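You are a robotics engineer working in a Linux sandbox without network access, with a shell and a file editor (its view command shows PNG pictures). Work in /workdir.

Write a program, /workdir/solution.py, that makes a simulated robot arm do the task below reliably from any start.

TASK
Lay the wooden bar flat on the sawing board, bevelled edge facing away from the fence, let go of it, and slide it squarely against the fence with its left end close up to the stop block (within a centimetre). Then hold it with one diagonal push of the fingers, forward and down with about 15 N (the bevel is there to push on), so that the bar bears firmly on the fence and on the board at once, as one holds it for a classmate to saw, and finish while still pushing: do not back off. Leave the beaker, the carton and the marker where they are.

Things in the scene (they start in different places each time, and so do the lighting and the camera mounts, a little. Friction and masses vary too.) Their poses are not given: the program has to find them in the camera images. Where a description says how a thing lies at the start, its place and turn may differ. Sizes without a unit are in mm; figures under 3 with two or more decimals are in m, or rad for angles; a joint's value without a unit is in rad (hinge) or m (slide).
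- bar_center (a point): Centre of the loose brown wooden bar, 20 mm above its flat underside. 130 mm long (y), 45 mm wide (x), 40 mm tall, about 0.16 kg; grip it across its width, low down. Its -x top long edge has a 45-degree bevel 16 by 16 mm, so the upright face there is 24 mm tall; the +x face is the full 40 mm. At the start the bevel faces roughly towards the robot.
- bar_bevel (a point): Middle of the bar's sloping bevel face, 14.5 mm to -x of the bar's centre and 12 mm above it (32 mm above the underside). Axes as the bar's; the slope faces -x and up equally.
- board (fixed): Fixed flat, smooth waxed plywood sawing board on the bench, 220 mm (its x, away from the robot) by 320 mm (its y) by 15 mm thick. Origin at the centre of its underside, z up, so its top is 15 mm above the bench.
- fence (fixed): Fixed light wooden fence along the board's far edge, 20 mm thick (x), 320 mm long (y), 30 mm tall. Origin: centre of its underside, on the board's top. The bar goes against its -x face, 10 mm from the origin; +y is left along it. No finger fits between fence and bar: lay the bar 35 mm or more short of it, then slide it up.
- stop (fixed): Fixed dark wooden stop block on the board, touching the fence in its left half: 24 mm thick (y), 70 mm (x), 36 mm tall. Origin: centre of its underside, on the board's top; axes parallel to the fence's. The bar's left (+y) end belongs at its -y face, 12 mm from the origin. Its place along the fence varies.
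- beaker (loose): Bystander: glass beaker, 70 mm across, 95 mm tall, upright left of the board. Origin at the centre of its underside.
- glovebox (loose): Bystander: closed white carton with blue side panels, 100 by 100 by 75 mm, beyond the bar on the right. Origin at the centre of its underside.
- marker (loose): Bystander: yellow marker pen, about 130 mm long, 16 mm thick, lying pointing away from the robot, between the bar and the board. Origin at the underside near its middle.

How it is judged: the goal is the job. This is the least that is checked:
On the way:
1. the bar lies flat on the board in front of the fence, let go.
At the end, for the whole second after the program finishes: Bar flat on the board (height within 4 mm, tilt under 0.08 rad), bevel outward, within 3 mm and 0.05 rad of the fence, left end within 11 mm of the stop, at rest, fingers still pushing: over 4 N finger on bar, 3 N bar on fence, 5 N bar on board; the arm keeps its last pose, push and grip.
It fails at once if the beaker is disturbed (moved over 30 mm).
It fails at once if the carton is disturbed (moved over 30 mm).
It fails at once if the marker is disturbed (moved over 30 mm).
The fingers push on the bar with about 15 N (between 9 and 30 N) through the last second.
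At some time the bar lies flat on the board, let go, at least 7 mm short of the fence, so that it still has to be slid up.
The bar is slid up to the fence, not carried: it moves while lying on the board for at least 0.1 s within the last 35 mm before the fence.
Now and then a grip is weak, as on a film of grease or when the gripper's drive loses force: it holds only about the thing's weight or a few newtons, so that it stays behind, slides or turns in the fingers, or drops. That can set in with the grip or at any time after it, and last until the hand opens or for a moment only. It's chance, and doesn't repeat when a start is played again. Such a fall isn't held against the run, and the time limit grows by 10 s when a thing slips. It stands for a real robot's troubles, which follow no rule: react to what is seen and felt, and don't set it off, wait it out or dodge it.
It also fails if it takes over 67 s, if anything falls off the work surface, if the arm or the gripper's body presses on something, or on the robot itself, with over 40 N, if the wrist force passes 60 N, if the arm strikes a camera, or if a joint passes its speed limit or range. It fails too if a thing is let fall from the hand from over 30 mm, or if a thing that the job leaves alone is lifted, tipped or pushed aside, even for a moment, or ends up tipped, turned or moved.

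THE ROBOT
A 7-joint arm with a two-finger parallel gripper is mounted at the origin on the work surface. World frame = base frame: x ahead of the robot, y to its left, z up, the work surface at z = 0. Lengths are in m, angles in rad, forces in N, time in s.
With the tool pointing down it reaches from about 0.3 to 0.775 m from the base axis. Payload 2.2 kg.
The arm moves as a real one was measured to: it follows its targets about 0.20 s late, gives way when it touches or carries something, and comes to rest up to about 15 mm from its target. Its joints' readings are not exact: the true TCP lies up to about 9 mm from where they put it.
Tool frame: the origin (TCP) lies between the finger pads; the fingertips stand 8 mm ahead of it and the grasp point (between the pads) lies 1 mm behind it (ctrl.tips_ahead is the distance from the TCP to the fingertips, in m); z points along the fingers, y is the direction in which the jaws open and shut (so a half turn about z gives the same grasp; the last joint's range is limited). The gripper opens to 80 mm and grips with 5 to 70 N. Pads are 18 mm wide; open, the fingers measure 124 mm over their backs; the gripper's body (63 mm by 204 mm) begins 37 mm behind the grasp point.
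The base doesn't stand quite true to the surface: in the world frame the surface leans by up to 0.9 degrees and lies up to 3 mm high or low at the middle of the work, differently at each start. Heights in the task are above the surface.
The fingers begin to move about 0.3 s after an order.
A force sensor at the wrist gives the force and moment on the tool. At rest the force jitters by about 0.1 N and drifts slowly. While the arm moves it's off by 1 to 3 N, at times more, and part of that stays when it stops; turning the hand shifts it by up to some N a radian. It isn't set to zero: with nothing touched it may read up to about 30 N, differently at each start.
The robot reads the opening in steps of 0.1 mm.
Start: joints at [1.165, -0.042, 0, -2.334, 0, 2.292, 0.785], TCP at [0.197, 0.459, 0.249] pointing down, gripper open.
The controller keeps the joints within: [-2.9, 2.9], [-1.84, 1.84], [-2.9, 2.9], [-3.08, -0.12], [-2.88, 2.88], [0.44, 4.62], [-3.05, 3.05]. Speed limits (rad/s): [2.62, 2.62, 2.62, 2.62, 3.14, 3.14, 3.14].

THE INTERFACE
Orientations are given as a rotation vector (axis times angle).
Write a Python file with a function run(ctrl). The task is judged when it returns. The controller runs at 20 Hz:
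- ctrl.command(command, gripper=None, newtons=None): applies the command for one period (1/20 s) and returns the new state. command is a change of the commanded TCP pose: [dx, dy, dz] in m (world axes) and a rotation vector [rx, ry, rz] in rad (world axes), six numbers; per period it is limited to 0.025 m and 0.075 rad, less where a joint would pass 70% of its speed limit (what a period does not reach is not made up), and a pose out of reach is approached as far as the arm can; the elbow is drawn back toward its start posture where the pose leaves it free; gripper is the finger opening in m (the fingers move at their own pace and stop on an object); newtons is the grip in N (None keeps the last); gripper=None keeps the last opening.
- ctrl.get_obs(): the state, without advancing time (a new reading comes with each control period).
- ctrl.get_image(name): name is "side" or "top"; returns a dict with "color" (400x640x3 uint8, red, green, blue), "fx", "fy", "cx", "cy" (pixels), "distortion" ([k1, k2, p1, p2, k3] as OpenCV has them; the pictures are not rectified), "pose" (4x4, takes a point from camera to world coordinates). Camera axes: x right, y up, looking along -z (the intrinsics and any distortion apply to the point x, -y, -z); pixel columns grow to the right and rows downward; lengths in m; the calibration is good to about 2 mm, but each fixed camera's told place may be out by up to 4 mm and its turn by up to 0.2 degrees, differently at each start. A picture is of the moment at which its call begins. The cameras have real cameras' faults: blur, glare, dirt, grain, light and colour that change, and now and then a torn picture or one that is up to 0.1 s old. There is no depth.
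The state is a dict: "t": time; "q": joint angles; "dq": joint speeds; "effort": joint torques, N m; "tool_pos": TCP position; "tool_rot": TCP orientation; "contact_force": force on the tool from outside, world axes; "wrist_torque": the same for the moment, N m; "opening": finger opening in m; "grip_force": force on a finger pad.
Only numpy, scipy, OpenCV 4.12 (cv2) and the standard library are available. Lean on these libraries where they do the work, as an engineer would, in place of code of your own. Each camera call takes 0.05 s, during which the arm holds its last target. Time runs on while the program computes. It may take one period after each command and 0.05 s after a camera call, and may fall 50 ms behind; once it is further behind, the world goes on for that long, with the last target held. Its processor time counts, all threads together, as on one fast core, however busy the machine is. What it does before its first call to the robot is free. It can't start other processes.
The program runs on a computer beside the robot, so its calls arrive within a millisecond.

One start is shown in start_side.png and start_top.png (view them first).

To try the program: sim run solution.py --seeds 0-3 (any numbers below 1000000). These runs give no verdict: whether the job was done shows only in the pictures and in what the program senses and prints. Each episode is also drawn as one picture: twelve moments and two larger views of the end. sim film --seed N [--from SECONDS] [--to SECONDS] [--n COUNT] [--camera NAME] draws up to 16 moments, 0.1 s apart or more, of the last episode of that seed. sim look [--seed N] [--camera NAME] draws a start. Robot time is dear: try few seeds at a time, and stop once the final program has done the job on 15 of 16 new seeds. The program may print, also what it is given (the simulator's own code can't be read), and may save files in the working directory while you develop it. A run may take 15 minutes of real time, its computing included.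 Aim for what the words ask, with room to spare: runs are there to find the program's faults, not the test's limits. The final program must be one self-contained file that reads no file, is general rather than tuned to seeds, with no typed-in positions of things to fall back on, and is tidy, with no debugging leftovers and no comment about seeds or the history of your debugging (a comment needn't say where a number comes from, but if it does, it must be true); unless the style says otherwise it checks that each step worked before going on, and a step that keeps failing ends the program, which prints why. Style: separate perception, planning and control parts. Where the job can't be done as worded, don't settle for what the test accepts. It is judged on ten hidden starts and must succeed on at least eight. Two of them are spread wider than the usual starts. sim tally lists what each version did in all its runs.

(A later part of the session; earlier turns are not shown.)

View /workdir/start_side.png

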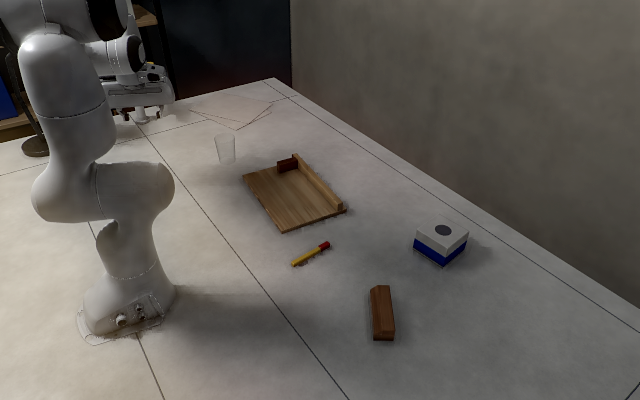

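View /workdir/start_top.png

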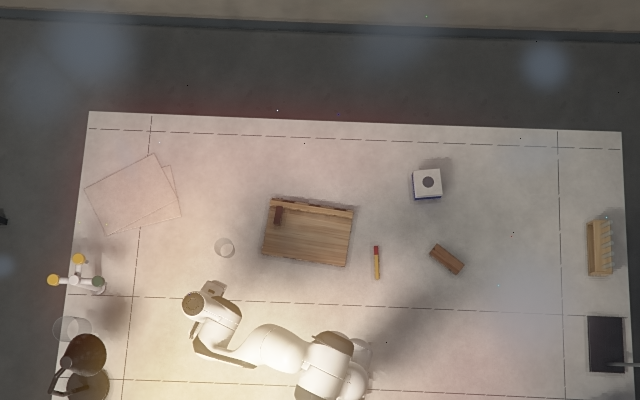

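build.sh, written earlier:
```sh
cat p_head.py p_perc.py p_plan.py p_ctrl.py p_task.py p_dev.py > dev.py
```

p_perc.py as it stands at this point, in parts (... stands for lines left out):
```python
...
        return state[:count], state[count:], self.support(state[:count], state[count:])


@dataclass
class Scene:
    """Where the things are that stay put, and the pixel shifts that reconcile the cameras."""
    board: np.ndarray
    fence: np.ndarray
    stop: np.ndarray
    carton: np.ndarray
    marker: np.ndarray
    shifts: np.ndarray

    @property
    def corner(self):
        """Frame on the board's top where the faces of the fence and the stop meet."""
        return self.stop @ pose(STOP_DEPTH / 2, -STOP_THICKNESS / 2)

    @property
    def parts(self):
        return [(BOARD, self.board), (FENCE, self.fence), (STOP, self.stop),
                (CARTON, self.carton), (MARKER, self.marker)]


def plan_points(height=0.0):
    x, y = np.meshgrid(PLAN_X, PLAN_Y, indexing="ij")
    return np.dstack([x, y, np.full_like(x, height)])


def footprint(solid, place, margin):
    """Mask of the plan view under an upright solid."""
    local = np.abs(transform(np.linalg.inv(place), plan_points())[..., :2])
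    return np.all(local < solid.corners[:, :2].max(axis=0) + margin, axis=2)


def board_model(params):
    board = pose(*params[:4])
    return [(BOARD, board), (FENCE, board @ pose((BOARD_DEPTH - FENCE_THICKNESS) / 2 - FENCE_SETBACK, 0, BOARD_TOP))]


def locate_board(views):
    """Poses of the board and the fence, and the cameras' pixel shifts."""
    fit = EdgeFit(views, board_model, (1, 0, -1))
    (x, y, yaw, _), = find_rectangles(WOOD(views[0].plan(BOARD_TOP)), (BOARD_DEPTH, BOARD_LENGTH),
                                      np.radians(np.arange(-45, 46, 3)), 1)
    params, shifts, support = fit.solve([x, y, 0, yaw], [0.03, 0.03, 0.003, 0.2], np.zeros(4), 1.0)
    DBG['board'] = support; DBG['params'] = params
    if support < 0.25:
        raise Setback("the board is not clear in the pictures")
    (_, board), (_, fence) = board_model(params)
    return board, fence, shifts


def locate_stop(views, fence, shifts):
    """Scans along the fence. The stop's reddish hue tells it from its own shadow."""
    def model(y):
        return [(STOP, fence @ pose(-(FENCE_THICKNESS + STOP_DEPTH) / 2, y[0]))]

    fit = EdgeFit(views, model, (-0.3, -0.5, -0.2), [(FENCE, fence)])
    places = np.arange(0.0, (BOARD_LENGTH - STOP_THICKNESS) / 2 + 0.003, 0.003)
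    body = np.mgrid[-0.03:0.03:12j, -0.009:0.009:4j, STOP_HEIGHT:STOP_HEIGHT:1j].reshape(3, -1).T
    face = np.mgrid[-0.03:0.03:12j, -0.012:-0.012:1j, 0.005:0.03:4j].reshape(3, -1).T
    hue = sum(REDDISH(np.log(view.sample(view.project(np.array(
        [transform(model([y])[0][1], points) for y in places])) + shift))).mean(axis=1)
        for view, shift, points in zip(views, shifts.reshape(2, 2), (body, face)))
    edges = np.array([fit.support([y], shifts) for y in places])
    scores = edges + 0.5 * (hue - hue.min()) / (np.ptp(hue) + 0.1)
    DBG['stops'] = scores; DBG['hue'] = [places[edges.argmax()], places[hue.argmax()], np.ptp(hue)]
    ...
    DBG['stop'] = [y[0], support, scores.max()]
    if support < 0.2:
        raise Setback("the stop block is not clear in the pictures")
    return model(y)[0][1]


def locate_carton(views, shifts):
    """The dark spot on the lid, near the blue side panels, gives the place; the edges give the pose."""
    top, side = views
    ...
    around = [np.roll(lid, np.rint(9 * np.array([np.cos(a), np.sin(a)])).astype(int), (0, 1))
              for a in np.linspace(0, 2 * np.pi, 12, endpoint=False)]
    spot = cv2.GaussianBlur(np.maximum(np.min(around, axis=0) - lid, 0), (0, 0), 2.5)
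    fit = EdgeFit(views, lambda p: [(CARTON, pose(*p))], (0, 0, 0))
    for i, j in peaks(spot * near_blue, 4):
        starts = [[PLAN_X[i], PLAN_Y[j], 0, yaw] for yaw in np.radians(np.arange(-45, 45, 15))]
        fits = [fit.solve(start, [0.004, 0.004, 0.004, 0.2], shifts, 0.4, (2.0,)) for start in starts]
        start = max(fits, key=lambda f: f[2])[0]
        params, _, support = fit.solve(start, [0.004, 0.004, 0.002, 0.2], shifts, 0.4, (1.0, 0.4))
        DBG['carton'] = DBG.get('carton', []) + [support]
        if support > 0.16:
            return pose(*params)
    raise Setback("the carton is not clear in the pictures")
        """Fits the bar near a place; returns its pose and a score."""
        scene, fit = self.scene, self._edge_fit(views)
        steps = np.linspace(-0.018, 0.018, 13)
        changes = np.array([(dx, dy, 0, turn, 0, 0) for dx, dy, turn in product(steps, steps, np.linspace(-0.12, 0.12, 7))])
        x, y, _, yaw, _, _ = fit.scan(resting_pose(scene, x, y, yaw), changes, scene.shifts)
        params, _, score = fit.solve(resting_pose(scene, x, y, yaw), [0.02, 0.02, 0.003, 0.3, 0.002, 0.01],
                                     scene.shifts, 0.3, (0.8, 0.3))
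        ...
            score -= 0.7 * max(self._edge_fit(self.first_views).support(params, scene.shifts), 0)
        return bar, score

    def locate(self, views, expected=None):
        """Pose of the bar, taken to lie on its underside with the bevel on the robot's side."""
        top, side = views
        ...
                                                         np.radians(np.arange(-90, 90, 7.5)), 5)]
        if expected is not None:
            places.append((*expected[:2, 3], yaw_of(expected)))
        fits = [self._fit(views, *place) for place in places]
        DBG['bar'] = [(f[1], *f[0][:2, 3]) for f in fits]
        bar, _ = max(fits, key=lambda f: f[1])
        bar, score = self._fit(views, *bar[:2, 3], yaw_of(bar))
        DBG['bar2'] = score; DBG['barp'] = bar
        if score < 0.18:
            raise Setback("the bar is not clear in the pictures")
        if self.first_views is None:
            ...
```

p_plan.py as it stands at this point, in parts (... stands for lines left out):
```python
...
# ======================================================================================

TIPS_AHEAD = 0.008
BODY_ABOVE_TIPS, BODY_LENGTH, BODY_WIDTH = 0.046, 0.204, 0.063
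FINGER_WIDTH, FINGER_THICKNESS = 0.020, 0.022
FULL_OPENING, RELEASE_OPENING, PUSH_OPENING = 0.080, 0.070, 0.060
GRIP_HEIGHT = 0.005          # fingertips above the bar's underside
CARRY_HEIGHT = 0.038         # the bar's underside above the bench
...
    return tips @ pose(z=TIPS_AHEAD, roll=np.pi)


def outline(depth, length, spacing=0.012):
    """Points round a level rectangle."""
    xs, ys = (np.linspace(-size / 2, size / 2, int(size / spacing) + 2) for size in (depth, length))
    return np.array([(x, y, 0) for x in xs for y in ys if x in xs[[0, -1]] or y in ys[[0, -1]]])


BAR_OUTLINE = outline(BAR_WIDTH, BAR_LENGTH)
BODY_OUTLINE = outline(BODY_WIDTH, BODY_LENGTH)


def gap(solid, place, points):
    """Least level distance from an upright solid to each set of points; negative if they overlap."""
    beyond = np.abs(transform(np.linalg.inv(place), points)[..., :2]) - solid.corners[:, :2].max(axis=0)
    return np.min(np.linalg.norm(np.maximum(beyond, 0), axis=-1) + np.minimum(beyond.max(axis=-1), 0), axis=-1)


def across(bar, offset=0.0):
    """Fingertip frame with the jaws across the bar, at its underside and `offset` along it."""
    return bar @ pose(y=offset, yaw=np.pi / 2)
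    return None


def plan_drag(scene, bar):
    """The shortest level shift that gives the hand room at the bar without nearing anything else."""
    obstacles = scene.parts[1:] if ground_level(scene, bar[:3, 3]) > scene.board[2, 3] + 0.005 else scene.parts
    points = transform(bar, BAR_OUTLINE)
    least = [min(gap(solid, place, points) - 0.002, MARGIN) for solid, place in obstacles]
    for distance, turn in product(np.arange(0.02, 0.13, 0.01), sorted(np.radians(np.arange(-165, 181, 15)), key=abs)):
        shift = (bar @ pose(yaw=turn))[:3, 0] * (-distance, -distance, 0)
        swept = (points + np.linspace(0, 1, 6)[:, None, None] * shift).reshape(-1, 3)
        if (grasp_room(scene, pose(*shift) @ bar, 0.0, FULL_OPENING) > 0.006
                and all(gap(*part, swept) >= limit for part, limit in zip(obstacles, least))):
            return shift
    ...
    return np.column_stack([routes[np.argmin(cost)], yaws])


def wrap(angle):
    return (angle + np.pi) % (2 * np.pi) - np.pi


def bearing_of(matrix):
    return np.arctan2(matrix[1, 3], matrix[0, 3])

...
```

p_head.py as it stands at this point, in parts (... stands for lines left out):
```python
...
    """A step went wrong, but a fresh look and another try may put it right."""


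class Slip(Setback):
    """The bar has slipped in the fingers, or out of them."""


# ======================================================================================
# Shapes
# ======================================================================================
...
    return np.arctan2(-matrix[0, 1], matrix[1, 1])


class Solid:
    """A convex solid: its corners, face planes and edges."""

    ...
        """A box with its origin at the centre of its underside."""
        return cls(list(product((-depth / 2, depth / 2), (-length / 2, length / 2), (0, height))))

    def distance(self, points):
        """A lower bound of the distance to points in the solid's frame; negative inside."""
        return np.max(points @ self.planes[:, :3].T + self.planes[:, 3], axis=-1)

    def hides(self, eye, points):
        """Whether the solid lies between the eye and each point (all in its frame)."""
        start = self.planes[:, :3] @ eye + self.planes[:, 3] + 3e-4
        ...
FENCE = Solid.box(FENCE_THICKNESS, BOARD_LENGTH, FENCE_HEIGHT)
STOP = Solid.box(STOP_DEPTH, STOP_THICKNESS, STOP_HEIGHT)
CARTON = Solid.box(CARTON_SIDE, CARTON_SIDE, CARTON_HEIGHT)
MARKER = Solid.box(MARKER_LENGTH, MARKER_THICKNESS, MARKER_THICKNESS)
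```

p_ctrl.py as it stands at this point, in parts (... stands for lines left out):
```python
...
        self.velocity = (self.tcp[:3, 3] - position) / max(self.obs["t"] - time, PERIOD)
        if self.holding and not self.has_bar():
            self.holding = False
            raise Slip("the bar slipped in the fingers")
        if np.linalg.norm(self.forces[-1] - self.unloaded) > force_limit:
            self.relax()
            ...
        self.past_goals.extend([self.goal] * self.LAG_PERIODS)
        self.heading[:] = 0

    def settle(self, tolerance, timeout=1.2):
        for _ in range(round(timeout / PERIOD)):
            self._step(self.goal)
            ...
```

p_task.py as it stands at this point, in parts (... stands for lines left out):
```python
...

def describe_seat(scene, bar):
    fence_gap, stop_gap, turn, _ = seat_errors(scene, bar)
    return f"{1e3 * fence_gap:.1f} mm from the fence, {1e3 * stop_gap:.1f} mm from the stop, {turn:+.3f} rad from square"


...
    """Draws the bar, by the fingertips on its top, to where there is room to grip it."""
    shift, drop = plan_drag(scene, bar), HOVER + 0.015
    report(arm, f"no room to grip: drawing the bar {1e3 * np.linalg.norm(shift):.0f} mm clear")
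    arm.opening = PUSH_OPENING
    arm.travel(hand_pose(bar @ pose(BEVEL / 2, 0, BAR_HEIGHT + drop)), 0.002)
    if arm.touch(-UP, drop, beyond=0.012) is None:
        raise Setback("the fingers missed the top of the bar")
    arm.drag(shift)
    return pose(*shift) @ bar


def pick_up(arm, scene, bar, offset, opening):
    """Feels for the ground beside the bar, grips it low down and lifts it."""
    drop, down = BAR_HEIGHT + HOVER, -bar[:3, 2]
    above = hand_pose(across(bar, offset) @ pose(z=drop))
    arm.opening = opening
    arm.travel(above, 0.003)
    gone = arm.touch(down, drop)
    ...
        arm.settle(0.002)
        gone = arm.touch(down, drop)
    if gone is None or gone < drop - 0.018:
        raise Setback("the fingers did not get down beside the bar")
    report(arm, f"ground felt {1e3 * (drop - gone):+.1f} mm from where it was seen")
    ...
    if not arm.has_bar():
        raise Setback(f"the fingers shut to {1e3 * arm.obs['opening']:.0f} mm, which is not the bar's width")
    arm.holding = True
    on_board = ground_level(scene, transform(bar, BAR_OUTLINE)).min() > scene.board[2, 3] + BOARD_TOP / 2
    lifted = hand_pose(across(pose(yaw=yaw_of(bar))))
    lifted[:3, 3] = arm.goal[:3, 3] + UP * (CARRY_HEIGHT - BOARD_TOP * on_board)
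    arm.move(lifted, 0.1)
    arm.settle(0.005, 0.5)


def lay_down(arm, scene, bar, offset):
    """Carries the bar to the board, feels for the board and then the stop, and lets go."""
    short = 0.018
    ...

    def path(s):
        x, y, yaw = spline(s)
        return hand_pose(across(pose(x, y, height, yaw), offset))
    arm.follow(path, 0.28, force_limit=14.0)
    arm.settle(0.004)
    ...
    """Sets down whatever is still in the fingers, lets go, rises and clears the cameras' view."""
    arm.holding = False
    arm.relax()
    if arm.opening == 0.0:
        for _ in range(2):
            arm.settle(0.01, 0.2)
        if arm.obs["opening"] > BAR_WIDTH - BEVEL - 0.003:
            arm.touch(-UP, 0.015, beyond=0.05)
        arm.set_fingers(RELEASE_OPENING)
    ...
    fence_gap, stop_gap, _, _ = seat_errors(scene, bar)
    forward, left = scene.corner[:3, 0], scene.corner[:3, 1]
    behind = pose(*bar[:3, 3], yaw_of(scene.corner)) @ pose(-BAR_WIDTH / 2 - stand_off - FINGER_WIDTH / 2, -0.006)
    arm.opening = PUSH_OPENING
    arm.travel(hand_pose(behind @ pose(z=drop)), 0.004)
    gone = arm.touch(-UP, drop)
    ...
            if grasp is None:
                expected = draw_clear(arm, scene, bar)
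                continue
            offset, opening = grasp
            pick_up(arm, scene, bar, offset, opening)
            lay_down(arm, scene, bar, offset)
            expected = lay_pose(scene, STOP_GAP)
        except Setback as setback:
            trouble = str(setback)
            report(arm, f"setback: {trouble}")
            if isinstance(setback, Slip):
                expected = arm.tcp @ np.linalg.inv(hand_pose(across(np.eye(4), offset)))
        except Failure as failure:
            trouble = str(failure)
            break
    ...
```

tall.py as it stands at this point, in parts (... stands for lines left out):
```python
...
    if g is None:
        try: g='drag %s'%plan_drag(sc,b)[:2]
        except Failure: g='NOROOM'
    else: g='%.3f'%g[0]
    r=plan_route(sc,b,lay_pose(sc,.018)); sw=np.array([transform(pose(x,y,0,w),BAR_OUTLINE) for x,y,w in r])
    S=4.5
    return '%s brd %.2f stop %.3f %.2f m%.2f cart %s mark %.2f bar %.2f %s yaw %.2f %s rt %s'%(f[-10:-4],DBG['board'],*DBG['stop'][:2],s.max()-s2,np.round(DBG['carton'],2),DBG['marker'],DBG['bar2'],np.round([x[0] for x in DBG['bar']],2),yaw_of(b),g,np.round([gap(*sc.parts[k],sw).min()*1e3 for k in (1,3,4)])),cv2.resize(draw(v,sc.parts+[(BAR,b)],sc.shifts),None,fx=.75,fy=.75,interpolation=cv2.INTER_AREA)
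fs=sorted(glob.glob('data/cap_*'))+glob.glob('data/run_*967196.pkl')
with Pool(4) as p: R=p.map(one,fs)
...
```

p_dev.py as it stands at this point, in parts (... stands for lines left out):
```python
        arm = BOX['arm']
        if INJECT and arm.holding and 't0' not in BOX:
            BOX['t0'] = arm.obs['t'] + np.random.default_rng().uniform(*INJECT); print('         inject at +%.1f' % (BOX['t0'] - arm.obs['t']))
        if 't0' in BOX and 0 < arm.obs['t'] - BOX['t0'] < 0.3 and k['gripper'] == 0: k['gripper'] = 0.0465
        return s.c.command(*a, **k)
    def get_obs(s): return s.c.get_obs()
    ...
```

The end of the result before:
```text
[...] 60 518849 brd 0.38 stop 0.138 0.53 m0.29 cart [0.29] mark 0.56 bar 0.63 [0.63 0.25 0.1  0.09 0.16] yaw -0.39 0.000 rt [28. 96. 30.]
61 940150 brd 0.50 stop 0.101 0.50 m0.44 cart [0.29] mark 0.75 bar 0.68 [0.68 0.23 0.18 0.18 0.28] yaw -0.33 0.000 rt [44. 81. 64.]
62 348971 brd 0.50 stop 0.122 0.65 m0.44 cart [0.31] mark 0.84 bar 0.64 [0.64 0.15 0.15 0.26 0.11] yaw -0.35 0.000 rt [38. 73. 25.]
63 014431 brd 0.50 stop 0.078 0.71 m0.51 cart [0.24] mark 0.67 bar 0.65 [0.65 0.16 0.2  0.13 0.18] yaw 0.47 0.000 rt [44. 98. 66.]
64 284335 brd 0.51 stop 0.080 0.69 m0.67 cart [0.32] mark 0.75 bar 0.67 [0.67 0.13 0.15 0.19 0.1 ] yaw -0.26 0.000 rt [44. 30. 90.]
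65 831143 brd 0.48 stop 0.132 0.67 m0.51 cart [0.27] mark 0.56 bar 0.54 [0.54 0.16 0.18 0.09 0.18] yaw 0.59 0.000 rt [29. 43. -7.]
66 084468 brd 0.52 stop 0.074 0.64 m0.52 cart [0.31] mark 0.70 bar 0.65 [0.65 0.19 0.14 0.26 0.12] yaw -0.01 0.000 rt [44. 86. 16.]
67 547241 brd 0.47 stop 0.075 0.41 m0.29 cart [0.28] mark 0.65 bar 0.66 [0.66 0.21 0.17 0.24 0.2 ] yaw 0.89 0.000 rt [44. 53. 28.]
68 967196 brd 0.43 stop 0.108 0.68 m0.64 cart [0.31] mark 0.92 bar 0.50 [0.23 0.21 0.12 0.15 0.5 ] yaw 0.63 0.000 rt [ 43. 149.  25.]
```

```bash
cd /workdir; python3 -c "
import pickle,cv2,numpy as np
I=pickle.load(open('data/ims.pk','rb'))
k=[68,43,12,51,33,65,37,47,67,59]
cv2.imwrite('z.png',np.vstack([np.hstack([I[a],I[b]]) for a,b in zip(k[::2],k[1::2])]))"
```

View /workdir/z.png

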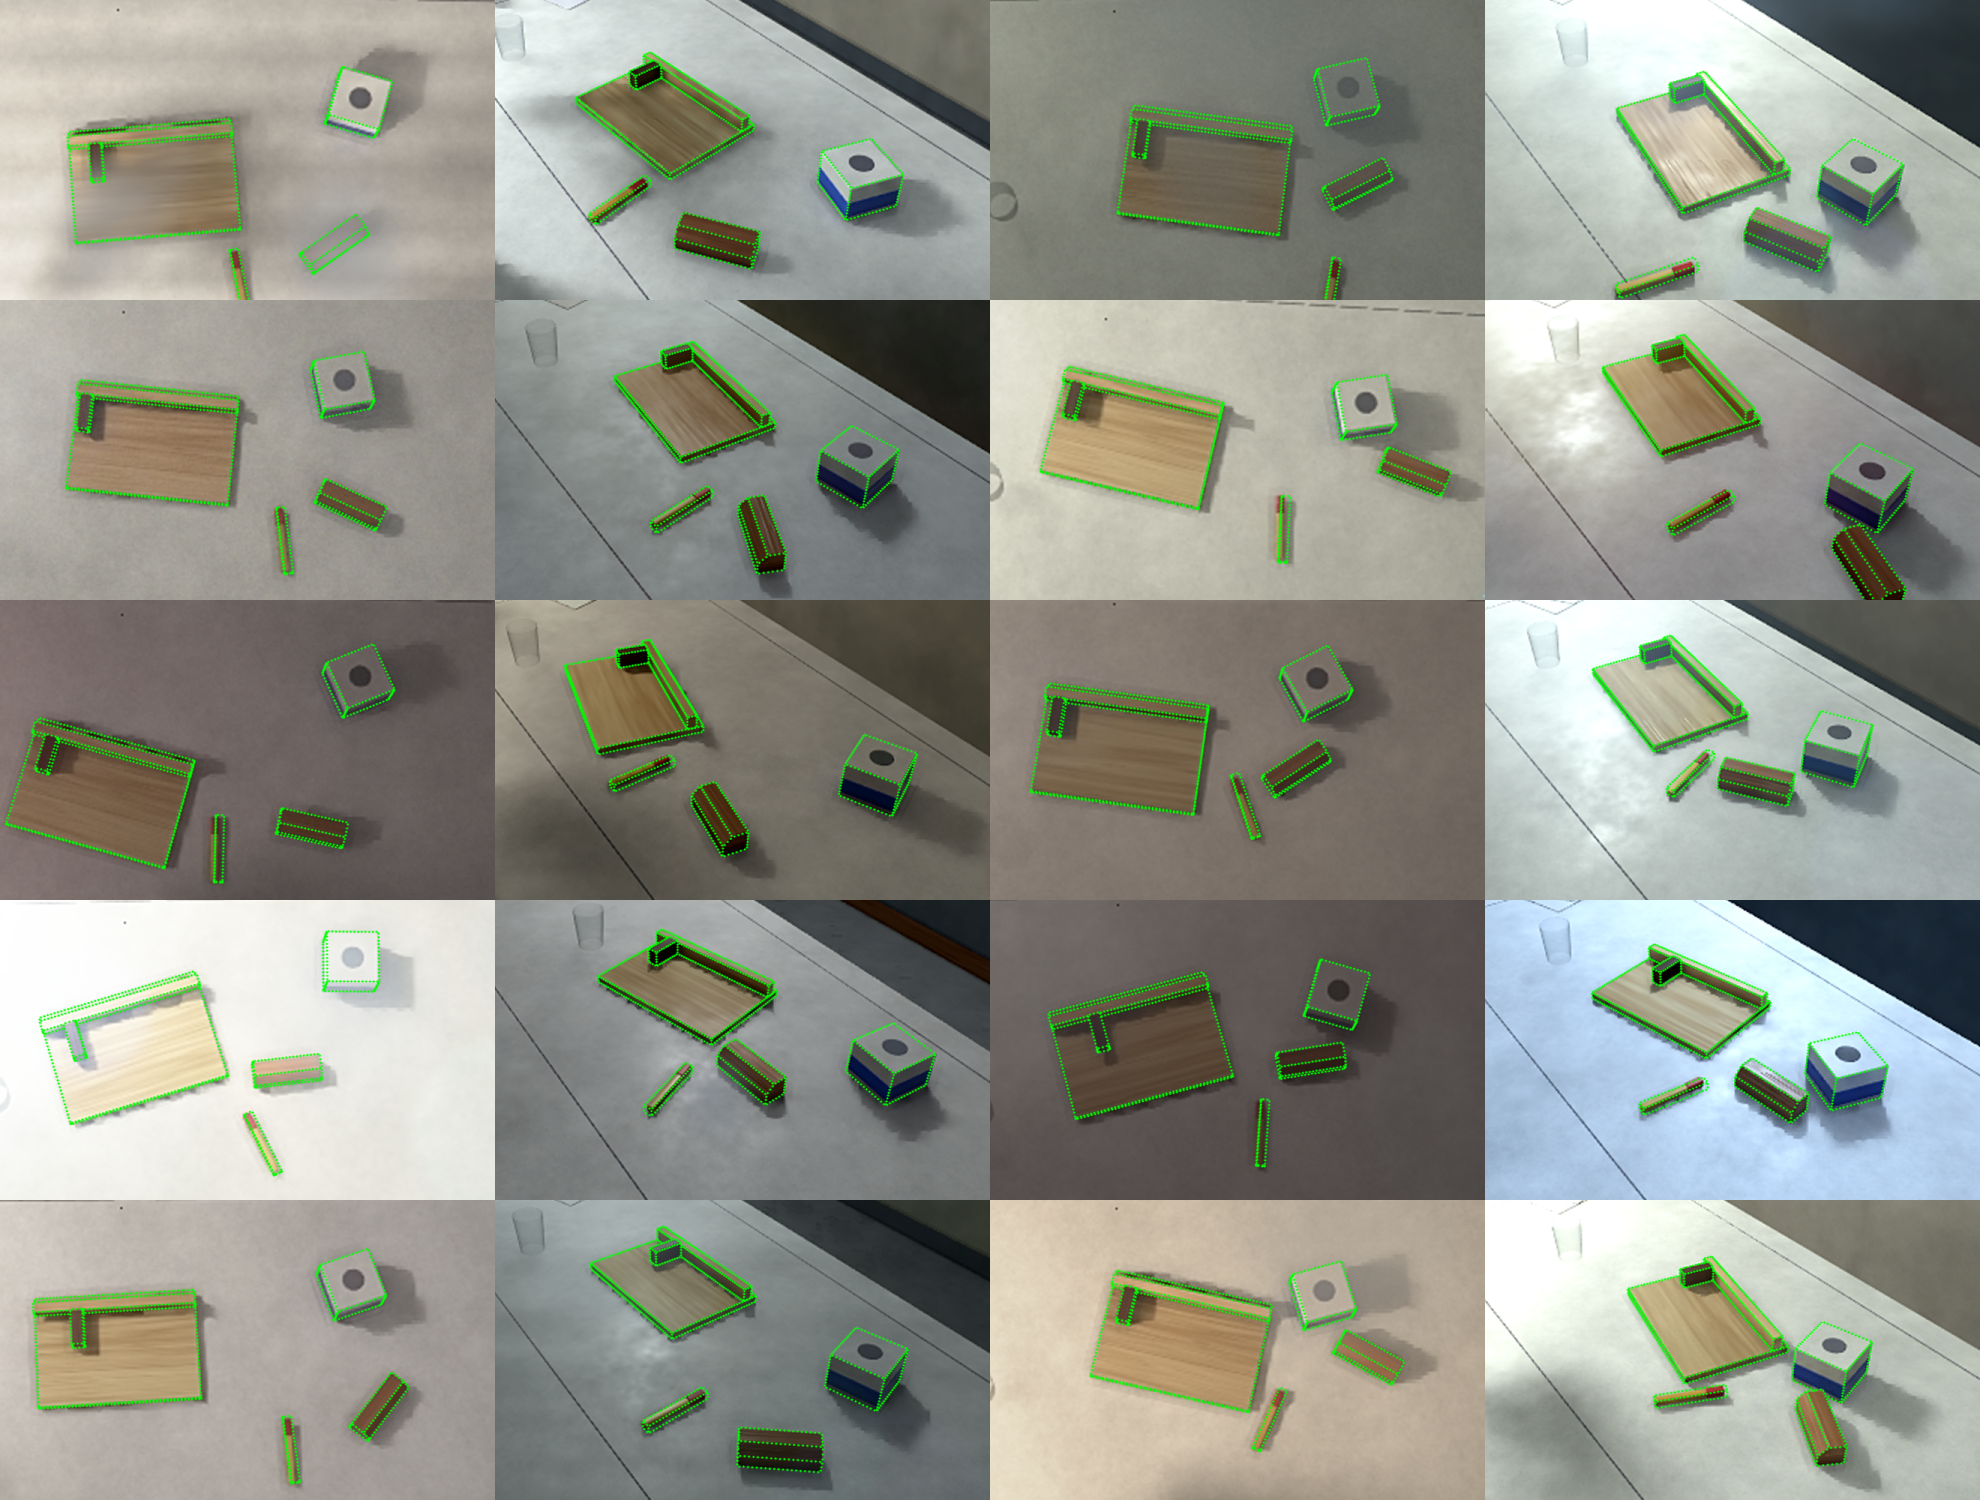

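```bash
cd /workdir; python3 - <<'E'
def rep(s,a,b):
    assert a in s,a
    return s.replace(a,b)
s=open('p_perc.py').read()
# board: second opinion from the side camera
a=s.index("    (x, y, yaw, _), = find_rectangles(WOOD"); b=s.index("    (_, board), (_, fence)")
s=s[:a]+'''    fits = []
    for view in views:
        (x, y, yaw, _), = find_rectangles(WOOD(view.plan(BOARD_TOP)), (BOARD_DEPTH, BOARD_LENGTH),
                                          np.radians(np.arange(-45, 46, 3)), 1)
        fits.append(fit.solve([x, y, 0, yaw], [0.03, 0.03, 0.003, 0.2], np.zeros(4), 1.0))
    params, shifts, support = max(fits, key=lambda f: f[2])
    DBG['board'] = support; DBG['params'] = params; DBG['boards'] = [f[2] for f in fits]
    if support < 0.25:
        raise Setback("the board is not clear in the pictures")
'''+s[b:]
a=s.index("def locate_carton"); b=s.index("    fit = EdgeFit(views, lambda p: [(CARTON")
s=s[:a]+'''def dark_spots(view, height, radius=9):
    """Plan view of how much darker each place is than all of a ring round it (radius in cells)."""
    grey = cv2.GaussianBlur(view.plan(height).mean(axis=2), (0, 0), 1)
    ring = [np.roll(grey, (round(radius * np.cos(a)), round(radius * np.sin(a))), (0, 1))
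            for a in np.linspace(0, 2 * np.pi, 12, endpoint=False)]
    return cv2.GaussianBlur(np.maximum(np.min(ring, axis=0) - grey, 0), (0, 0), 2.5)


def locate_carton(views, shifts):
    """The dark spot on the lid, near the blue side panels, gives the place; the edges give the pose."""
    blue = BLUE(views[1].plan(0.02))
    blue = cv2.GaussianBlur(cv2.morphologyEx(blue, cv2.MORPH_TOPHAT, np.ones((31, 31))), (0, 0), 4)
    near_blue = cv2.dilate(blue, cv2.getStructuringElement(cv2.MORPH_ELLIPSE, (35, 35)))
    spot = sum(dark_spots(view, CARTON_HEIGHT) for view in views)
'''+s[b:]
s=rep(s,"peaks(spot * near_blue, 4)","peaks(spot * (near_blue + 0.02), 5)")
s=rep(s,"support > 0.16","support > 0.15")
a=s.index("    def locate(self, views"); b=s.index("        fits = [self._fit(views, *place)")
s=s[:a]+'''    def _candidates(self, views):
        """Brown oblongs in either picture and in both together, since a smudge can blind one camera."""
        on_stop, on_board = footprint(STOP, self.scene.stop, 0.004), footprint(BOARD, self.scene.board, 0)
        maps = [BROWN(view.plan(height)) for view, height in zip(views, (0.03, 0.02))]
        for brown in maps:
            brown[on_stop] = np.median(brown[on_board])
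        places = []
        for brown, width, count in ((maps[0] + 0.5 * maps[1], BAR_WIDTH, 4), (maps[0], BAR_WIDTH, 2),
                                    (maps[1], BAR_WIDTH + 0.015, 2)):
            for x, y, yaw, _ in find_rectangles(brown, (width, BAR_LENGTH), np.radians(np.arange(-90, 90, 7.5)), count):
                if all(np.hypot(x - a, y - b) > 0.008 or abs(yaw - c) > 0.1 for a, b, c in places):
                    places.append((x, y, yaw))
        return places

    def locate(self, views, expected=None):
        """Pose of the bar on its underside, with the bevel on the expected side (at first the robot's)."""
        places = self._candidates(views)
        if expected is not None:
            heading = yaw_of(expected)
            places = [(x, y, heading + wrap(2 * (yaw - heading)) / 2) for x, y, yaw in places]
            places.append((*expected[:2, 3], heading))
'''+s[b:]
s=rep(s,"if score < 0.18:","if score < (0.18 if self.first_views else 0.33):")
s=rep(s,'''        changes = np.array([(dx, dy, 0, turn, 0, 0) for dx, dy, turn in product(steps, steps, np.linspace(-0.12, 0.12, 7))])
''','''        changes = np.array(list(product(steps, steps, [0], np.linspace(-0.2, 0.2, 11), [0], [0])))
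''')
s=rep(s,'''    return [(BOARD, board), (FENCE, board @ pose((BOARD_DEPTH - FENCE_THICKNESS) / 2 - FENCE_SETBACK, 0, BOARD_TOP))]
''','''    fence = board @ pose((BOARD_DEPTH - FENCE_THICKNESS) / 2 - FENCE_SETBACK, 0, BOARD_TOP)
    return [(BOARD, board), (FENCE, fence)]
''')
s=rep(s,'''def plan_points(height=0.0):
    x, y = np.meshgrid(PLAN_X, PLAN_Y, indexing="ij")
    return np.dstack([x, y, np.full_like(x, height)])


''','')
s=rep(s,'''    local = np.abs(transform(np.linalg.inv(place), plan_points())[..., :2])
    return np.all(local < solid.corners[:, :2].max(axis=0) + margin, axis=2)
''','''    cells = np.stack(np.meshgrid(PLAN_X, PLAN_Y, 0.0, indexing="ij"), axis=-1)
    return gap(solid, place, cells) < margin
''')
a=s.index("    body = np.mgrid"); b=s.index("    edges = np.array([fit.support")
s=s[:a]+'''    lengthwise = np.linspace(-0.03, 0.03, 12)
    top_face = np.array(list(product(lengthwise, np.linspace(-0.009, 0.009, 4), [STOP_HEIGHT])))
    right_face = np.array(list(product(lengthwise, [-STOP_THICKNESS / 2], np.linspace(0.005, 0.03, 4))))
    hue = 0.0
    for view, shift, face in zip(views, shifts.reshape(2, 2), (top_face, right_face)):
        pixels = view.project(np.array([transform(stop_pose(y), face) for y in places])) + shift
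        hue = hue + REDDISH(np.log(view.sample(pixels))).mean(axis=1)
'''+s[b:]
s=rep(s,'''    def model(y):
        return [(STOP, fence @ pose(-(FENCE_THICKNESS + STOP_DEPTH) / 2, y[0]))]

    fit = EdgeFit(views, model, ''','''    def stop_pose(y):
        return fence @ pose(-(FENCE_THICKNESS + STOP_DEPTH) / 2, y)

    fit = EdgeFit(views, lambda p: [(STOP, stop_pose(*p))], ''')
s=rep(s,"return model(y)[0][1]","return stop_pose(*y)")
open('p_perc.py','w').write(s)

p=open('p_plan.py').read(); h=open('p_head.py').read()
a=p.index("def outline("); b=p.index("def across(")
shared=p[a:b]; p=p[:a]+p[b:]
shared=rep(shared,"BAR_OUTLINE = outline(BAR_WIDTH, BAR_LENGTH)\nBODY_OUTLINE = outline(BODY_WIDTH, BODY_LENGTH)\n\n\n","")
h=rep(h,"class Solid:",'''def wrap(angle):
    return (angle + np.pi) % (2 * np.pi) - np.pi


'''+shared+"class Solid:")
h=rep(h,"MARKER = Solid.box(MARKER_LENGTH, MARKER_THICKNESS, MARKER_THICKNESS)\n","MARKER = Solid.box(MARKER_LENGTH, MARKER_THICKNESS, MARKER_THICKNESS)\nBAR_OUTLINE = outline(BAR_WIDTH, BAR_LENGTH)\n")
a=h.index("    def distance("); b=h.index("    def hides(")
h=h[:a]+h[b:]
open('p_head.py','w').write(h)
p=rep(p,'''def wrap(angle):
    return (angle + np.pi) % (2 * np.pi) - np.pi


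''','')
p=rep(p,"BODY_ABOVE_TIPS, BODY_LENGTH, BODY_WIDTH = 0.046, 0.204, 0.063","BODY_OUTLINE = outline(0.063, 0.204)")
p=rep(p,"FULL_OPENING, RELEASE_OPENING, PUSH_OPENING = 0.080, 0.070, 0.060","FULL_OPENING, RELEASE_OPENING, PUSH_OPENING, DRAG_OPENING = 0.080, 0.070, 0.060, 0.002\nWRIST_RANGE = 2.7            # either way, leaving some to spare")
a=p.index("def across("); b=p.index("def plan_drag")
p=p[:a]+'''@dataclass
class Grasp:
    """A grip across the bar: how far along it, which way round the hand is, and how wide it opens."""
    offset: float = 0.0
    turn: float = np.pi / 2
    opening: float = FULL_OPENING

    def tips(self, bar):
        """The fingertip frame, level with the bar's underside."""
        return bar @ pose(y=self.offset, yaw=self.turn)

    def bar_under(self, tcp):
        return tcp @ np.linalg.inv(hand_pose(self.tips(np.eye(4))))


def on_bench(scene, bar):
    return ground_level(scene, transform(bar, BAR_OUTLINE)).max() < scene.board[2, 3] + BOARD_TOP / 2


def on_board(scene, bar):
    return ground_level(scene, bar[:3, 3]) > scene.board[2, 3] + BOARD_TOP / 2


def grasp_room(scene, bar, grasp):
    """What is left of the margins round the open hand at a grasp; negative if too tight."""
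    tips = grasp.tips(bar)
    fingers = transform(tips, outline(FINGER_WIDTH, grasp.opening + 2 * FINGER_THICKNESS))
    room = [gap(CARTON, scene.carton, transform(tips, BODY_OUTLINE)) - MARGIN,
            gap(MARKER, scene.marker, fingers) - MARGIN,
            gap(FENCE, scene.fence, fingers), gap(STOP, scene.stop, fingers) - 0.006]
    if on_bench(scene, bar):
        room.append(gap(BOARD, scene.board, fingers) - 0.008)
    return min(room)


def plan_grasp(scene, bar):
    """The most central grasp with room for the hand, or None."""
    def wrist_need(turn):
        ends = (bar, lay_pose(scene, 0))
        return max(WRIST_RANGE, *(abs(wrist_turn(Grasp(turn=turn).tips(end))) for end in ends))

    turn = min((np.pi / 2, -np.pi / 2), key=wrist_need)
    for opening, offset in product((FULL_OPENING, RELEASE_OPENING), sorted(np.arange(-6, 7) * 0.005, key=abs)):
        grasp = Grasp(offset, turn, opening)
        if grasp_room(scene, bar, grasp) >= 0:
            return grasp
    return None


'''+p[b:]
p=rep(p,"scene.parts[1:] if ground_level(scene, bar[:3, 3]) > scene.board[2, 3] + 0.005 else scene.parts","scene.parts if on_bench(scene, bar) else scene.parts[1:]")
p=rep(p,"pose(*shift) @ bar, 0.0, FULL_OPENING) > 0.006","pose(*shift) @ bar, Grasp()) > 0.008")
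p=rep(p,'''    for distance, turn in product(np.arange(0.02, 0.13, 0.01), sorted(np.radians(np.arange(-165, 181, 15)), key=abs)):
''','''    turns = sorted(np.radians(np.arange(-165, 181, 15)), key=abs)
    for distance, turn in product(np.arange(0.02, 0.13, 0.01), turns):
''')
open('p_plan.py','w').write(p)

c=open('p_ctrl.py').read()
c=rep(c,'''    def settle(self''','''    def pause(self, seconds):
        for _ in range(round(seconds / PERIOD)):
            self._step(self.goal)

    def settle(self''')
open('p_ctrl.py','w').write(c)

t=open('p_task.py').read()
t=rep(t,'''    arm.opening = PUSH_OPENING
    arm.travel(hand_pose(bar @''','''    arm.opening = DRAG_OPENING
    arm.travel(hand_pose(bar @''')
t=rep(t,"def pick_up(arm, scene, bar, offset, opening)","def pick_up(arm, scene, bar, grasp)")
t=rep(t,"across(bar, offset) @ pose(z=drop)","grasp.tips(bar) @ pose(z=drop)")
t=rep(t,"arm.opening = opening","arm.opening = grasp.opening")
t=rep(t,'''    on_board = ground_level(scene, transform(bar, BAR_OUTLINE)).min() > scene.board[2, 3] + BOARD_TOP / 2
    lifted = hand_pose(across(pose(yaw=yaw_of(bar))))
    lifted[:3, 3] = arm.goal[:3, 3] + UP * (CARRY_HEIGHT - BOARD_TOP * on_board)
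''','''    lifted = hand_pose(grasp.tips(pose(yaw=yaw_of(bar))))
    lifted[:3, 3] = arm.goal[:3, 3] + UP * (CARRY_HEIGHT - BOARD_TOP * on_board(scene, bar))
''')
t=rep(t,"def lay_down(arm, scene, bar, offset)","def lay_down(arm, scene, bar, grasp)")
t=rep(t,"across(pose(x, y, height, yaw), offset)","grasp.tips(pose(x, y, height, yaw))")
t=rep(t,'''        for _ in range(2):
            arm.settle(0.01, 0.2)
''','''        arm.pause(0.5)
''')
t=rep(t,'''            offset, opening = grasp
            pick_up(arm, scene, bar, offset, opening)
            lay_down(arm, scene, bar, offset)
''','''            pick_up(arm, scene, bar, grasp)
            lay_down(arm, scene, bar, grasp)
''')
t=rep(t,'''            if isinstance(setback, Slip):
                expected = arm.tcp @ np.linalg.inv(hand_pose(across(np.eye(4), offset)))
''','''            if arm.opening == 0.0:
                expected = grasp.bar_under(arm.tcp)
''')
t=rep(t,'''    return f"{1e3 * fence_gap:.1f} mm from the fence, {1e3 * stop_gap:.1f} mm from the stop, {turn:+.3f} rad from square"''','''    return f"{1e3 * fence_gap:.1f} mm from the fence, {1e3 * stop_gap:.1f} mm from the stop, turned {turn:+.3f} rad"''')
open('p_task.py','w').write(t)
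c=open('p_ctrl.py').read().replace("raise Slip(","raise Setback("); open('p_ctrl.py','w').write(c)
h=open('p_head.py').read().replace('''class Slip(Setback):
    """The bar has slipped in the fingers, or out of them."""


''',''); open('p_head.py','w').write(h)
s=open('tall.py').read().replace("'%.3f'%g[0]","'%.3f %.1f'%(g.offset,g.turn)").replace("brd %.2f","brd %s").replace("DBG['board'],","np.round(DBG['boards'],2),"); open('tall.py','w').write(s)
d=open('p_dev.py').read()
d=rep(d,"        if 't0' in BOX and 0 <",'''        if EDGE and arm.holding and 't0' not in BOX:
            e = BOX.setdefault('e', np.random.default_rng().uniform(*EDGE))
            if gap(BOARD, BOX['scene'].board, (arm.tcp[:3, 3] + .4 * arm.velocity)[None]) < e:
                BOX['t0'] = arm.obs['t'] - .01; print('         inject at edge %.3f' % e)
        if 't0' in BOX and 0 <''')+"EDGE = None\n"
open('p_dev.py','w').write(d)
E
sh build.sh; OMP_NUM_THREADS=1 python3 tall.py | cut -c1-170
```

```text
0 913655 brd [0.47 0.47] stop 0.136 0.60 m0.49 cart [0.3] mark 0.87 bar 0.61 [0.61 0.14 0.22 0.21 0.11 0.61 0.05] yaw -0.50 drag [-0.053  0.029] rt [37. 36. 55.]
1 845655 brd [0.5 0.5] stop 0.072 0.54 m0.58 cart [0.29] mark 0.57 bar 0.62 [0.62 0.21 0.06 0.2  0.62 0.21] yaw 0.38 0.000 1.6 rt [44. 68. 25.]
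2 203301 brd [0.55 0.55] stop 0.077 0.66 m0.62 cart [0.3] mark 0.85 bar 0.61 [0.61 0.17 0.16 0.   0.13 0.61 0.16] yaw 0.40 0.000 1.6 rt [44. 80. 28.]
3 184947 brd [0.5 0.5] stop 0.106 0.66 m0.47 cart [0.28] mark 0.75 bar 0.62 [0.62 0.18 0.14 0.16 0.11 0.62 0.19] yaw 0.12 0.000 1.6 rt [43. 60. 44.]
4 367683 brd [0.43 0.23] stop 0.140 0.70 m0.64 cart [0.26] mark 0.67 bar 0.62 [0.62 0.25 0.25 0.26 0.09 0.62] yaw -0.02 0.000 1.6 rt [ 44. 124.  40.]
5 009413 brd [0.53 0.53] stop 0.116 0.68 m0.47 cart [0.31] mark 0.83 bar 0.65 [0.65 0.2  0.16 0.12 0.13 0.65] yaw 0.19 drag [-0.04   0.003] rt [41. 53. 53.]
6 621620 brd [0.5 0.5] stop 0.078 0.67 m0.52 cart [0.29] mark 0.68 bar 0.62 [0.62 0.16 0.12 0.18 0.62 0.06] yaw 0.72 0.000 1.6 rt [35. 91. 10.]
7 497920 brd [0.53 0.53] stop 0.103 0.74 m0.45 cart [0.28] mark 0.75 bar 0.67 [0.67 0.15 0.2  0.18 0.14 0.67 0.15] yaw -0.11 0.000 1.6 rt [31. 50. 32.]
8 863658 brd [0.55 0.55] stop 0.103 0.73 m0.67 cart [0.29] mark 0.77 bar 0.62 [0.62 0.16 0.11 0.15 0.62 0.1  0.62 0.16] yaw -0.58 0.000 1.6 rt [ 44. 195.  46.]
9 598254 brd [0.43 0.43] stop 0.100 0.59 m0.55 cart [0.26] mark 0.66 bar 0.62 [0.62 0.22 0.18 0.21 0.62 0.22] yaw -0.05 0.000 1.6 rt [35. 54. 22.]
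10 701698 brd [0.48 0.48] stop 0.137 0.76 m0.59 cart [0.3] mark 0.63 bar 0.70 [0.7  0.14 0.17 0.13 0.7  0.09] yaw 0.04 0.000 1.6 rt [ 41. 109.  30.]
11 062515 brd [0.46 0.46] stop 0.129 0.66 m0.51 cart [0.32] mark 0.87 bar 0.68 [0.68 0.16 0.2  0.17 0.21 0.68 0.16] yaw -0.05 0.000 1.6 rt [ 35. 174.  19.]
12 617538 brd [0.5 0.5] stop 0.140 0.59 m0.15 cart [0.3] mark 0.75 bar 0.66 [0.66 0.16 0.15 0.18 0.18 0.66 0.15] yaw -0.44 0.000 1.6 rt [ 44. 101.  44.]
13 619412 brd [0.49 0.49] stop 0.112 0.56 m0.28 cart [0.24] mark 0.64 bar 0.63 [0.63 0.17 0.09 0.18 0.17 0.63 0.17] yaw 0.36 0.000 1.6 rt [ 37. 224.  23.]
14 813199 brd [0.47 0.47] stop 0.139 0.53 m0.37 cart [0.28] mark 0.52 bar 0.62 [0.62 0.22 0.16 0.25 0.09 0.62 0.14] yaw 0.08 0.000 1.6 rt [ 29. 109.  15.]
15 503705 brd [0.48 0.48] stop 0.109 0.47 m0.23 cart [0.26] mark 0.59 bar 0.64 [0.64 0.2  0.21 0.16 0.14 0.64 0.22] yaw -0.37 0.000 1.6 rt [ 44. 107.  39.]
16 498502 brd [0.48 0.48] stop 0.125 0.74 m0.49 cart [0.31] mark 0.55 bar 0.63 [0.63 0.29 0.29 0.14 0.25] yaw 0.50 0.000 1.6 rt [44. 55. 27.]
17 842400 brd [0.51 0.51] stop 0.070 0.60 m0.42 cart [0.28] mark 0.79 bar 0.48 [0.31 0.48 0.15 0.12 0.31 0.48 0.37] yaw -0.42 0.000 1.6 rt [44. 58. 13.]
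18 112491 brd [0.49 0.49] stop 0.134 0.67 m0.35 cart [0.3] mark 0.71 bar 0.57 [0.57 0.13 0.13 0.16 0.09 0.57 0.08] yaw 0.36 0.025 1.6 rt [44. 48. 72.]
19 556061 brd [0.43 0.05] stop 0.078 0.56 m0.35 cart [0.26] mark 0.64 bar 0.62 [0.62 0.18 0.25 0.17 0.62] yaw -0.58 0.005 1.6 rt [ 31. 119.  34.]
20 939885 brd [0.46 0.46] stop 0.082 0.77 m0.68 cart [0.28] mark 0.79 bar 0.63 [0.63 0.15 0.12 0.07 0.63 0.09] yaw 0.18 0.000 1.6 rt [ 44. 124.  61.]
21 628842 brd [0.52 0.52] stop 0.085 0.65 m0.48 cart [0.33] mark 0.79 bar 0.64 [0.64 0.16 0.16 0.13 0.15 0.64 0.16] yaw 0.04 0.000 1.6 rt [ 44. 117.  20.]
22 469682 brd [0.48 0.48] stop 0.101 0.64 m0.38 cart [0.32] mark 0.70 bar 0.66 [0.66 0.25 0.12 0.18 0.14 0.66 0.18] yaw -0.82 0.000 1.6 rt [44. 65. 82.]
23 067227 brd [0.52 0.52] stop 0.087 0.68 m0.36 cart [0.3] mark 0.40 bar 0.67 [0.67 0.15 0.09 0.08 0.21 0.67 0.08] yaw 0.82 0.000 1.6 rt [44. 71. 11.]
24 629226 brd [0.51 0.51] stop 0.127 0.68 m0.35 cart [0.26] mark 0.82 bar 0.68 [0.69 0.15 0.21 0.13 0.69 0.18] yaw 0.04 0.005 1.6 rt [38. 64. 30.]
25 738598 brd [0.49 0.5 ] stop 0.090 0.60 m0.36 cart [0.29] mark 0.67 bar 0.66 [0.66 0.13 0.17 0.11 0.66 0.15 0.66 0.12] yaw 0.19 0.000 1.6 rt [44. 99. 43.]
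26 550435 brd [0.46 0.46] stop 0.073 0.61 m0.36 cart [0.31] mark 0.49 bar 0.66 [0.65 0.21 0.18 0.21 0.65 0.21] yaw -0.08 0.000 1.6 rt [44. 87. 52.]
27 843552 brd [0.48 0.49] stop 0.125 0.70 m0.57 cart [0.27] mark 0.71 bar 0.71 [0.72 0.1  0.16 0.16 0.72 0.12 0.72 0.21] yaw 0.46 0.000 1.6 rt [42. 64. 14.]
28 803303 brd [0.53 0.53] stop 0.113 0.69 m0.36 cart [0.33] mark 0.76 bar 0.63 [0.63 0.16 0.17 0.17 0.13 0.63 0.07] yaw -0.74 0.000 1.6 rt [40. 41. 16.]
29 589071 brd [0.53 0.53] stop 0.101 0.64 m0.51 cart [0.3] mark 0.53 bar 0.60 [0.6  0.17 0.1  0.07 0.17 0.09] yaw 0.52 0.000 1.6 rt [ 44. 160.  98.]
30 640858 brd [0.48 0.48] stop 0.138 0.61 m0.41 cart [0.26] mark 0.47 bar 0.61 [0.61 0.17 0.17 0.16 0.1  0.61 0.22] yaw 0.27 0.000 1.6 rt [ 44. 148.  20.]
31 936486 brd [0.53 0.53] stop 0.083 0.67 m0.59 cart [0.3] mark 0.62 bar 0.69 [0.69 0.12 0.14 0.14 0.69 0.12] yaw 0.04 0.000 1.6 rt [ 44. 218.  30.]
32 129742 brd [0.51 0.51] stop 0.119 0.66 m0.59 cart [0.3] mark 0.88 bar 0.64 [0.64 0.16 0.07 0.18 0.64 0.16] yaw 0.17 0.000 1.6 rt [ 44. 146.  60.]
33 670488 brd [0.48 0.48] stop 0.120 0.78 m0.55 cart [0.29] mark 0.63 bar 0.64 [0.64 0.15 0.16 0.17 0.64 0.14 0.2 ] yaw -0.19 0.000 1.6 rt [ 22. 166.  -7.]
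34 009438 brd [0.47 0.47] stop 0.077 0.41 m0.30 cart [0.31] mark 0.48 bar 0.63 [0.63 0.16 0.21 0.18 0.64 0.16] yaw 0.42 0.000 1.6 rt [44. 49. 29.]
35 901793 brd [0.5  0.02] stop 0.099 0.67 m0.56 cart [0.29] mark 0.79 bar 0.57 [0.58 0.12 0.1  0.16 0.12 0.58 0.24] yaw 0.07 drag [-0.07  -0.005] rt [44. 34. 69.]
36 573566 brd [0.55 0.54] stop 0.109 0.64 m0.51 cart [0.3] mark 0.83 bar 0.60 [0.6  0.13 0.14 0.17 0.11 0.6 ] yaw 0.52 0.000 1.6 rt [40. 90. 30.]
37 370578 brd [0.45 0.45] stop 0.105 0.46 m0.33 cart [0.22] mark 0.52 bar 0.50 [0.5  0.15 0.15 0.18 0.15] yaw 0.09 0.000 1.6 rt [ 44. 137.  49.]
38 535882 brd [0.49 0.49] stop 0.131 0.66 m0.46 cart [0.36] mark 0.73 bar 0.60 [0.6  0.16 0.18 0.05 0.11 0.6  0.05] yaw 0.29 0.000 1.6 rt [ 37. 162.  97.]
39 032521 brd [0.46 0.46] stop 0.138 0.79 m0.42 cart [0.26] mark 0.89 bar 0.67 [0.67 0.22 0.11 0.11 0.22 0.67 0.03] yaw -0.25 -0.030 1.6 rt [28. 54.  9.]
40 053675 brd [0.52 0.52] stop 0.113 0.57 m0.52 cart [0.3] mark 0.64 bar 0.61 [0.6  0.12 0.18 0.14 0.1  0.14] yaw -0.66 0.000 1.6 rt [ 44. 103.  48.]
41 064501 brd [0.51 0.51] stop 0.071 0.65 m0.56 cart [0.28] mark 0.66 bar 0.66 [0.66 0.16 0.25 0.16 0.1  0.66 0.12] yaw -0.05 0.000 1.6 rt [44. 88. 25.]
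42 279091 brd [0.52 0.53] stop 0.133 0.63 m0.36 cart [0.29] mark 0.79 bar 0.65 [0.65 0.16 0.1  0.18 0.16 0.65 0.08] yaw -0.20 0.000 1.6 rt [34. 40. 48.]
43 531380 brd [0.37 0.37] stop 0.133 0.53 m0.41 cart [0.25] mark 0.58 bar 0.46 [0.17 0.46 0.18 0.17 0.17 0.17] yaw 0.45 0.000 1.6 rt [41. 92. 94.]
44 444172 brd [0.53 0.05] stop 0.093 0.62 m0.42 cart [0.28] mark 0.73 bar 0.64 [0.63 0.17 0.18 0.17 0.15 0.63 0.16] yaw -0.25 drag [-0.039 -0.011] rt [44. 65. 32.]
45 459115 brd [0.52 0.52] stop 0.078 0.62 m0.47 cart [0.33] mark 0.76 bar 0.58 [0.58 0.16 0.09 0.12 0.17 0.58 0.16] yaw -0.54 0.000 1.6 rt [38. 89. 27.]
46 260964 brd [0.52 0.52] stop 0.077 0.69 m0.57 cart [0.33] mark 0.83 bar 0.66 [0.66 0.16 0.11 0.2  0.09 0.1 ] yaw 0.23 0.000 1.6 rt [ 44. 117.  74.]
47 824407 brd [0.5 0.5] stop 0.073 0.59 m0.47 cart [0.25] mark 0.68 bar 0.52 [0.52 0.22 0.21 0.22 0.52 0.16 0.52] yaw 0.14 drag [-0.05  -0.007] rt [44. 40. 48.]
48 598755 brd [0.48 0.48] stop 0.098 0.66 m0.30 cart [0.31] mark 0.89 bar 0.62 [0.62 0.15 0.13 0.21 0.14 0.62 0.13] yaw -0.41 0.000 1.6 rt [44. 95. 49.]
49 928435 brd [0.52 0.52] stop 0.090 0.68 m0.69 cart [0.29] mark 0.79 bar 0.67 [0.67 0.12 0.1  0.12 0.67 0.12] yaw 0.04 0.000 1.6 rt [ 44. 103.  37.]
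50 006860 brd [0.52 0.52] stop 0.070 0.71 m0.61 cart [0.32] mark 0.70 bar 0.65 [0.64 0.17 0.11 0.11 0.1  0.65 0.17] yaw 0.04 0.000 1.6 rt [44. 60. 44.]
51 763783 brd [0.53 0.52] stop 0.130 0.63 m0.17 cart [0.3] mark 0.78 bar 0.65 [0.65 0.17 0.14 0.14 0.09 0.65 0.17] yaw -0.32 0.000 1.6 rt [40. 36. 19.]
52 198508 brd [0.5 0.5] stop 0.089 0.56 m0.54 cart [0.28] mark 0.77 bar 0.65 [0.65 0.19 0.19 0.19 0.16 0.65 0.18] yaw -0.43 0.000 1.6 rt [ 31. 101.   8.]
53 415657 brd [0.52 0.52] stop 0.112 0.61 m0.56 cart [0.26] mark 0.78 bar 0.64 [0.64 0.15 0.11 0.14 0.16 0.64 0.13] yaw 0.09 0.000 1.6 rt [43. 84. 26.]
54 321913 brd [0.5 0.5] stop 0.093 0.46 m0.34 cart [0.28] mark 0.74 bar 0.59 [0.6  0.18 0.14 0.21 0.14 0.6  0.21] yaw -0.71 0.000 1.6 rt [44. 93. 31.]
55 984494 brd [0.44 0.43] stop 0.110 0.42 m0.38 cart [0.27] mark 0.57 bar 0.55 [0.55 0.17 0.16 0.16 0.16] yaw -0.14 drag [-0.05   0.007] rt [44. 43. 22.]
56 789358 brd [0.55 0.55] stop 0.127 0.64 m0.42 cart [0.3] mark 0.80 bar 0.70 [0.7  0.14 0.11 0.18 0.7  0.14] yaw 0.08 0.000 1.6 rt [ 44. 115.  31.]
57 129482 brd [0.46 0.46] stop 0.104 0.58 m0.38 cart [0.27] mark 0.52 bar 0.53 [0.53 0.18 0.17 0.21 0.21 0.53 0.19] yaw 0.33 0.000 1.6 rt [ 44. 102.  32.]
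58 623579 brd [0.51 0.51] stop 0.115 0.70 m0.44 cart [0.29] mark 0.80 bar 0.63 [0.63 0.18 0.14 0.15 0.1  0.63 0.18] yaw -0.46 0.000 1.6 rt [ 44. 121.  35.]
59 129413 brd [0.48 0.48] stop 0.122 0.67 m0.52 cart [0.29] mark 0.77 bar 0.55 [0.55 0.21 0.11 0.11 0.1  0.55 0.21] yaw -0.50 0.000 1.6 rt [41. 28.  6.]
60 518849 brd [0.38 0.38] stop 0.138 0.53 m0.29 cart [0.3] mark 0.56 bar 0.61 [0.63 0.25 0.1  0.1  0.63 0.19] yaw -0.39 0.000 1.6 rt [28. 96. 30.]
61 940150 brd [0.5 0.5] stop 0.101 0.50 m0.44 cart [0.29] mark 0.75 bar 0.68 [0.68 0.23 0.18 0.18 0.09 0.68 0.23] yaw -0.33 -0.005 1.6 rt [44. 80. 65.]
62 348971 brd [0.5 0.5] stop 0.122 0.65 m0.44 cart [0.31] mark 0.84 bar 0.64 [0.64 0.15 0.17 0.26 0.11 0.64 0.16] yaw -0.35 0.000 1.6 rt [38. 73. 26.]
63 014431 brd [0.5 0.5] stop 0.078 0.71 m0.51 cart [0.23] mark 0.67 bar 0.65 [0.65 0.16 0.2  0.13 0.15 0.65 0.08] yaw 0.47 0.000 1.6 rt [44. 99. 66.]
64 284335 brd [0.51 0.51] stop 0.080 0.69 m0.66 cart [0.32] mark 0.75 bar 0.67 [0.67 0.13 0.11 0.08 0.14 0.67 0.19] yaw -0.26 0.000 1.6 rt [44. 31. 90.]
65 831143 brd [0.48 0.48] stop 0.132 0.67 m0.51 cart [0.27] mark 0.56 bar 0.54 [0.54 0.16 0.18 0.09 0.54 0.16 0.18] yaw 0.58 0.000 1.6 rt [29. 44. -7.]
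66 084468 brd [0.52 0.52] stop 0.074 0.64 m0.52 cart [0.31] mark 0.70 bar 0.65 [0.65 0.19 0.14 0.26 0.19 0.65 0.36] yaw -0.01 0.000 1.6 rt [44. 85. 16.]
67 547241 brd [0.47 0.03] stop 0.075 0.41 m0.29 cart [0.28] mark 0.65 bar 0.66 [0.66 0.21 0.17 0.24 0.07 0.22] yaw 0.89 0.000 1.6 rt [44. 53. 28.]
68 967196 brd [0.43 0.43] stop 0.108 0.68 m0.64 cart [0.31] mark 0.92 bar 0.50 [0.23 0.21 0.13 0.15 0.13 0.23 0.5  0.23] yaw 0.63 0.000 1.6 rt [ 43. 148.  25.]
```

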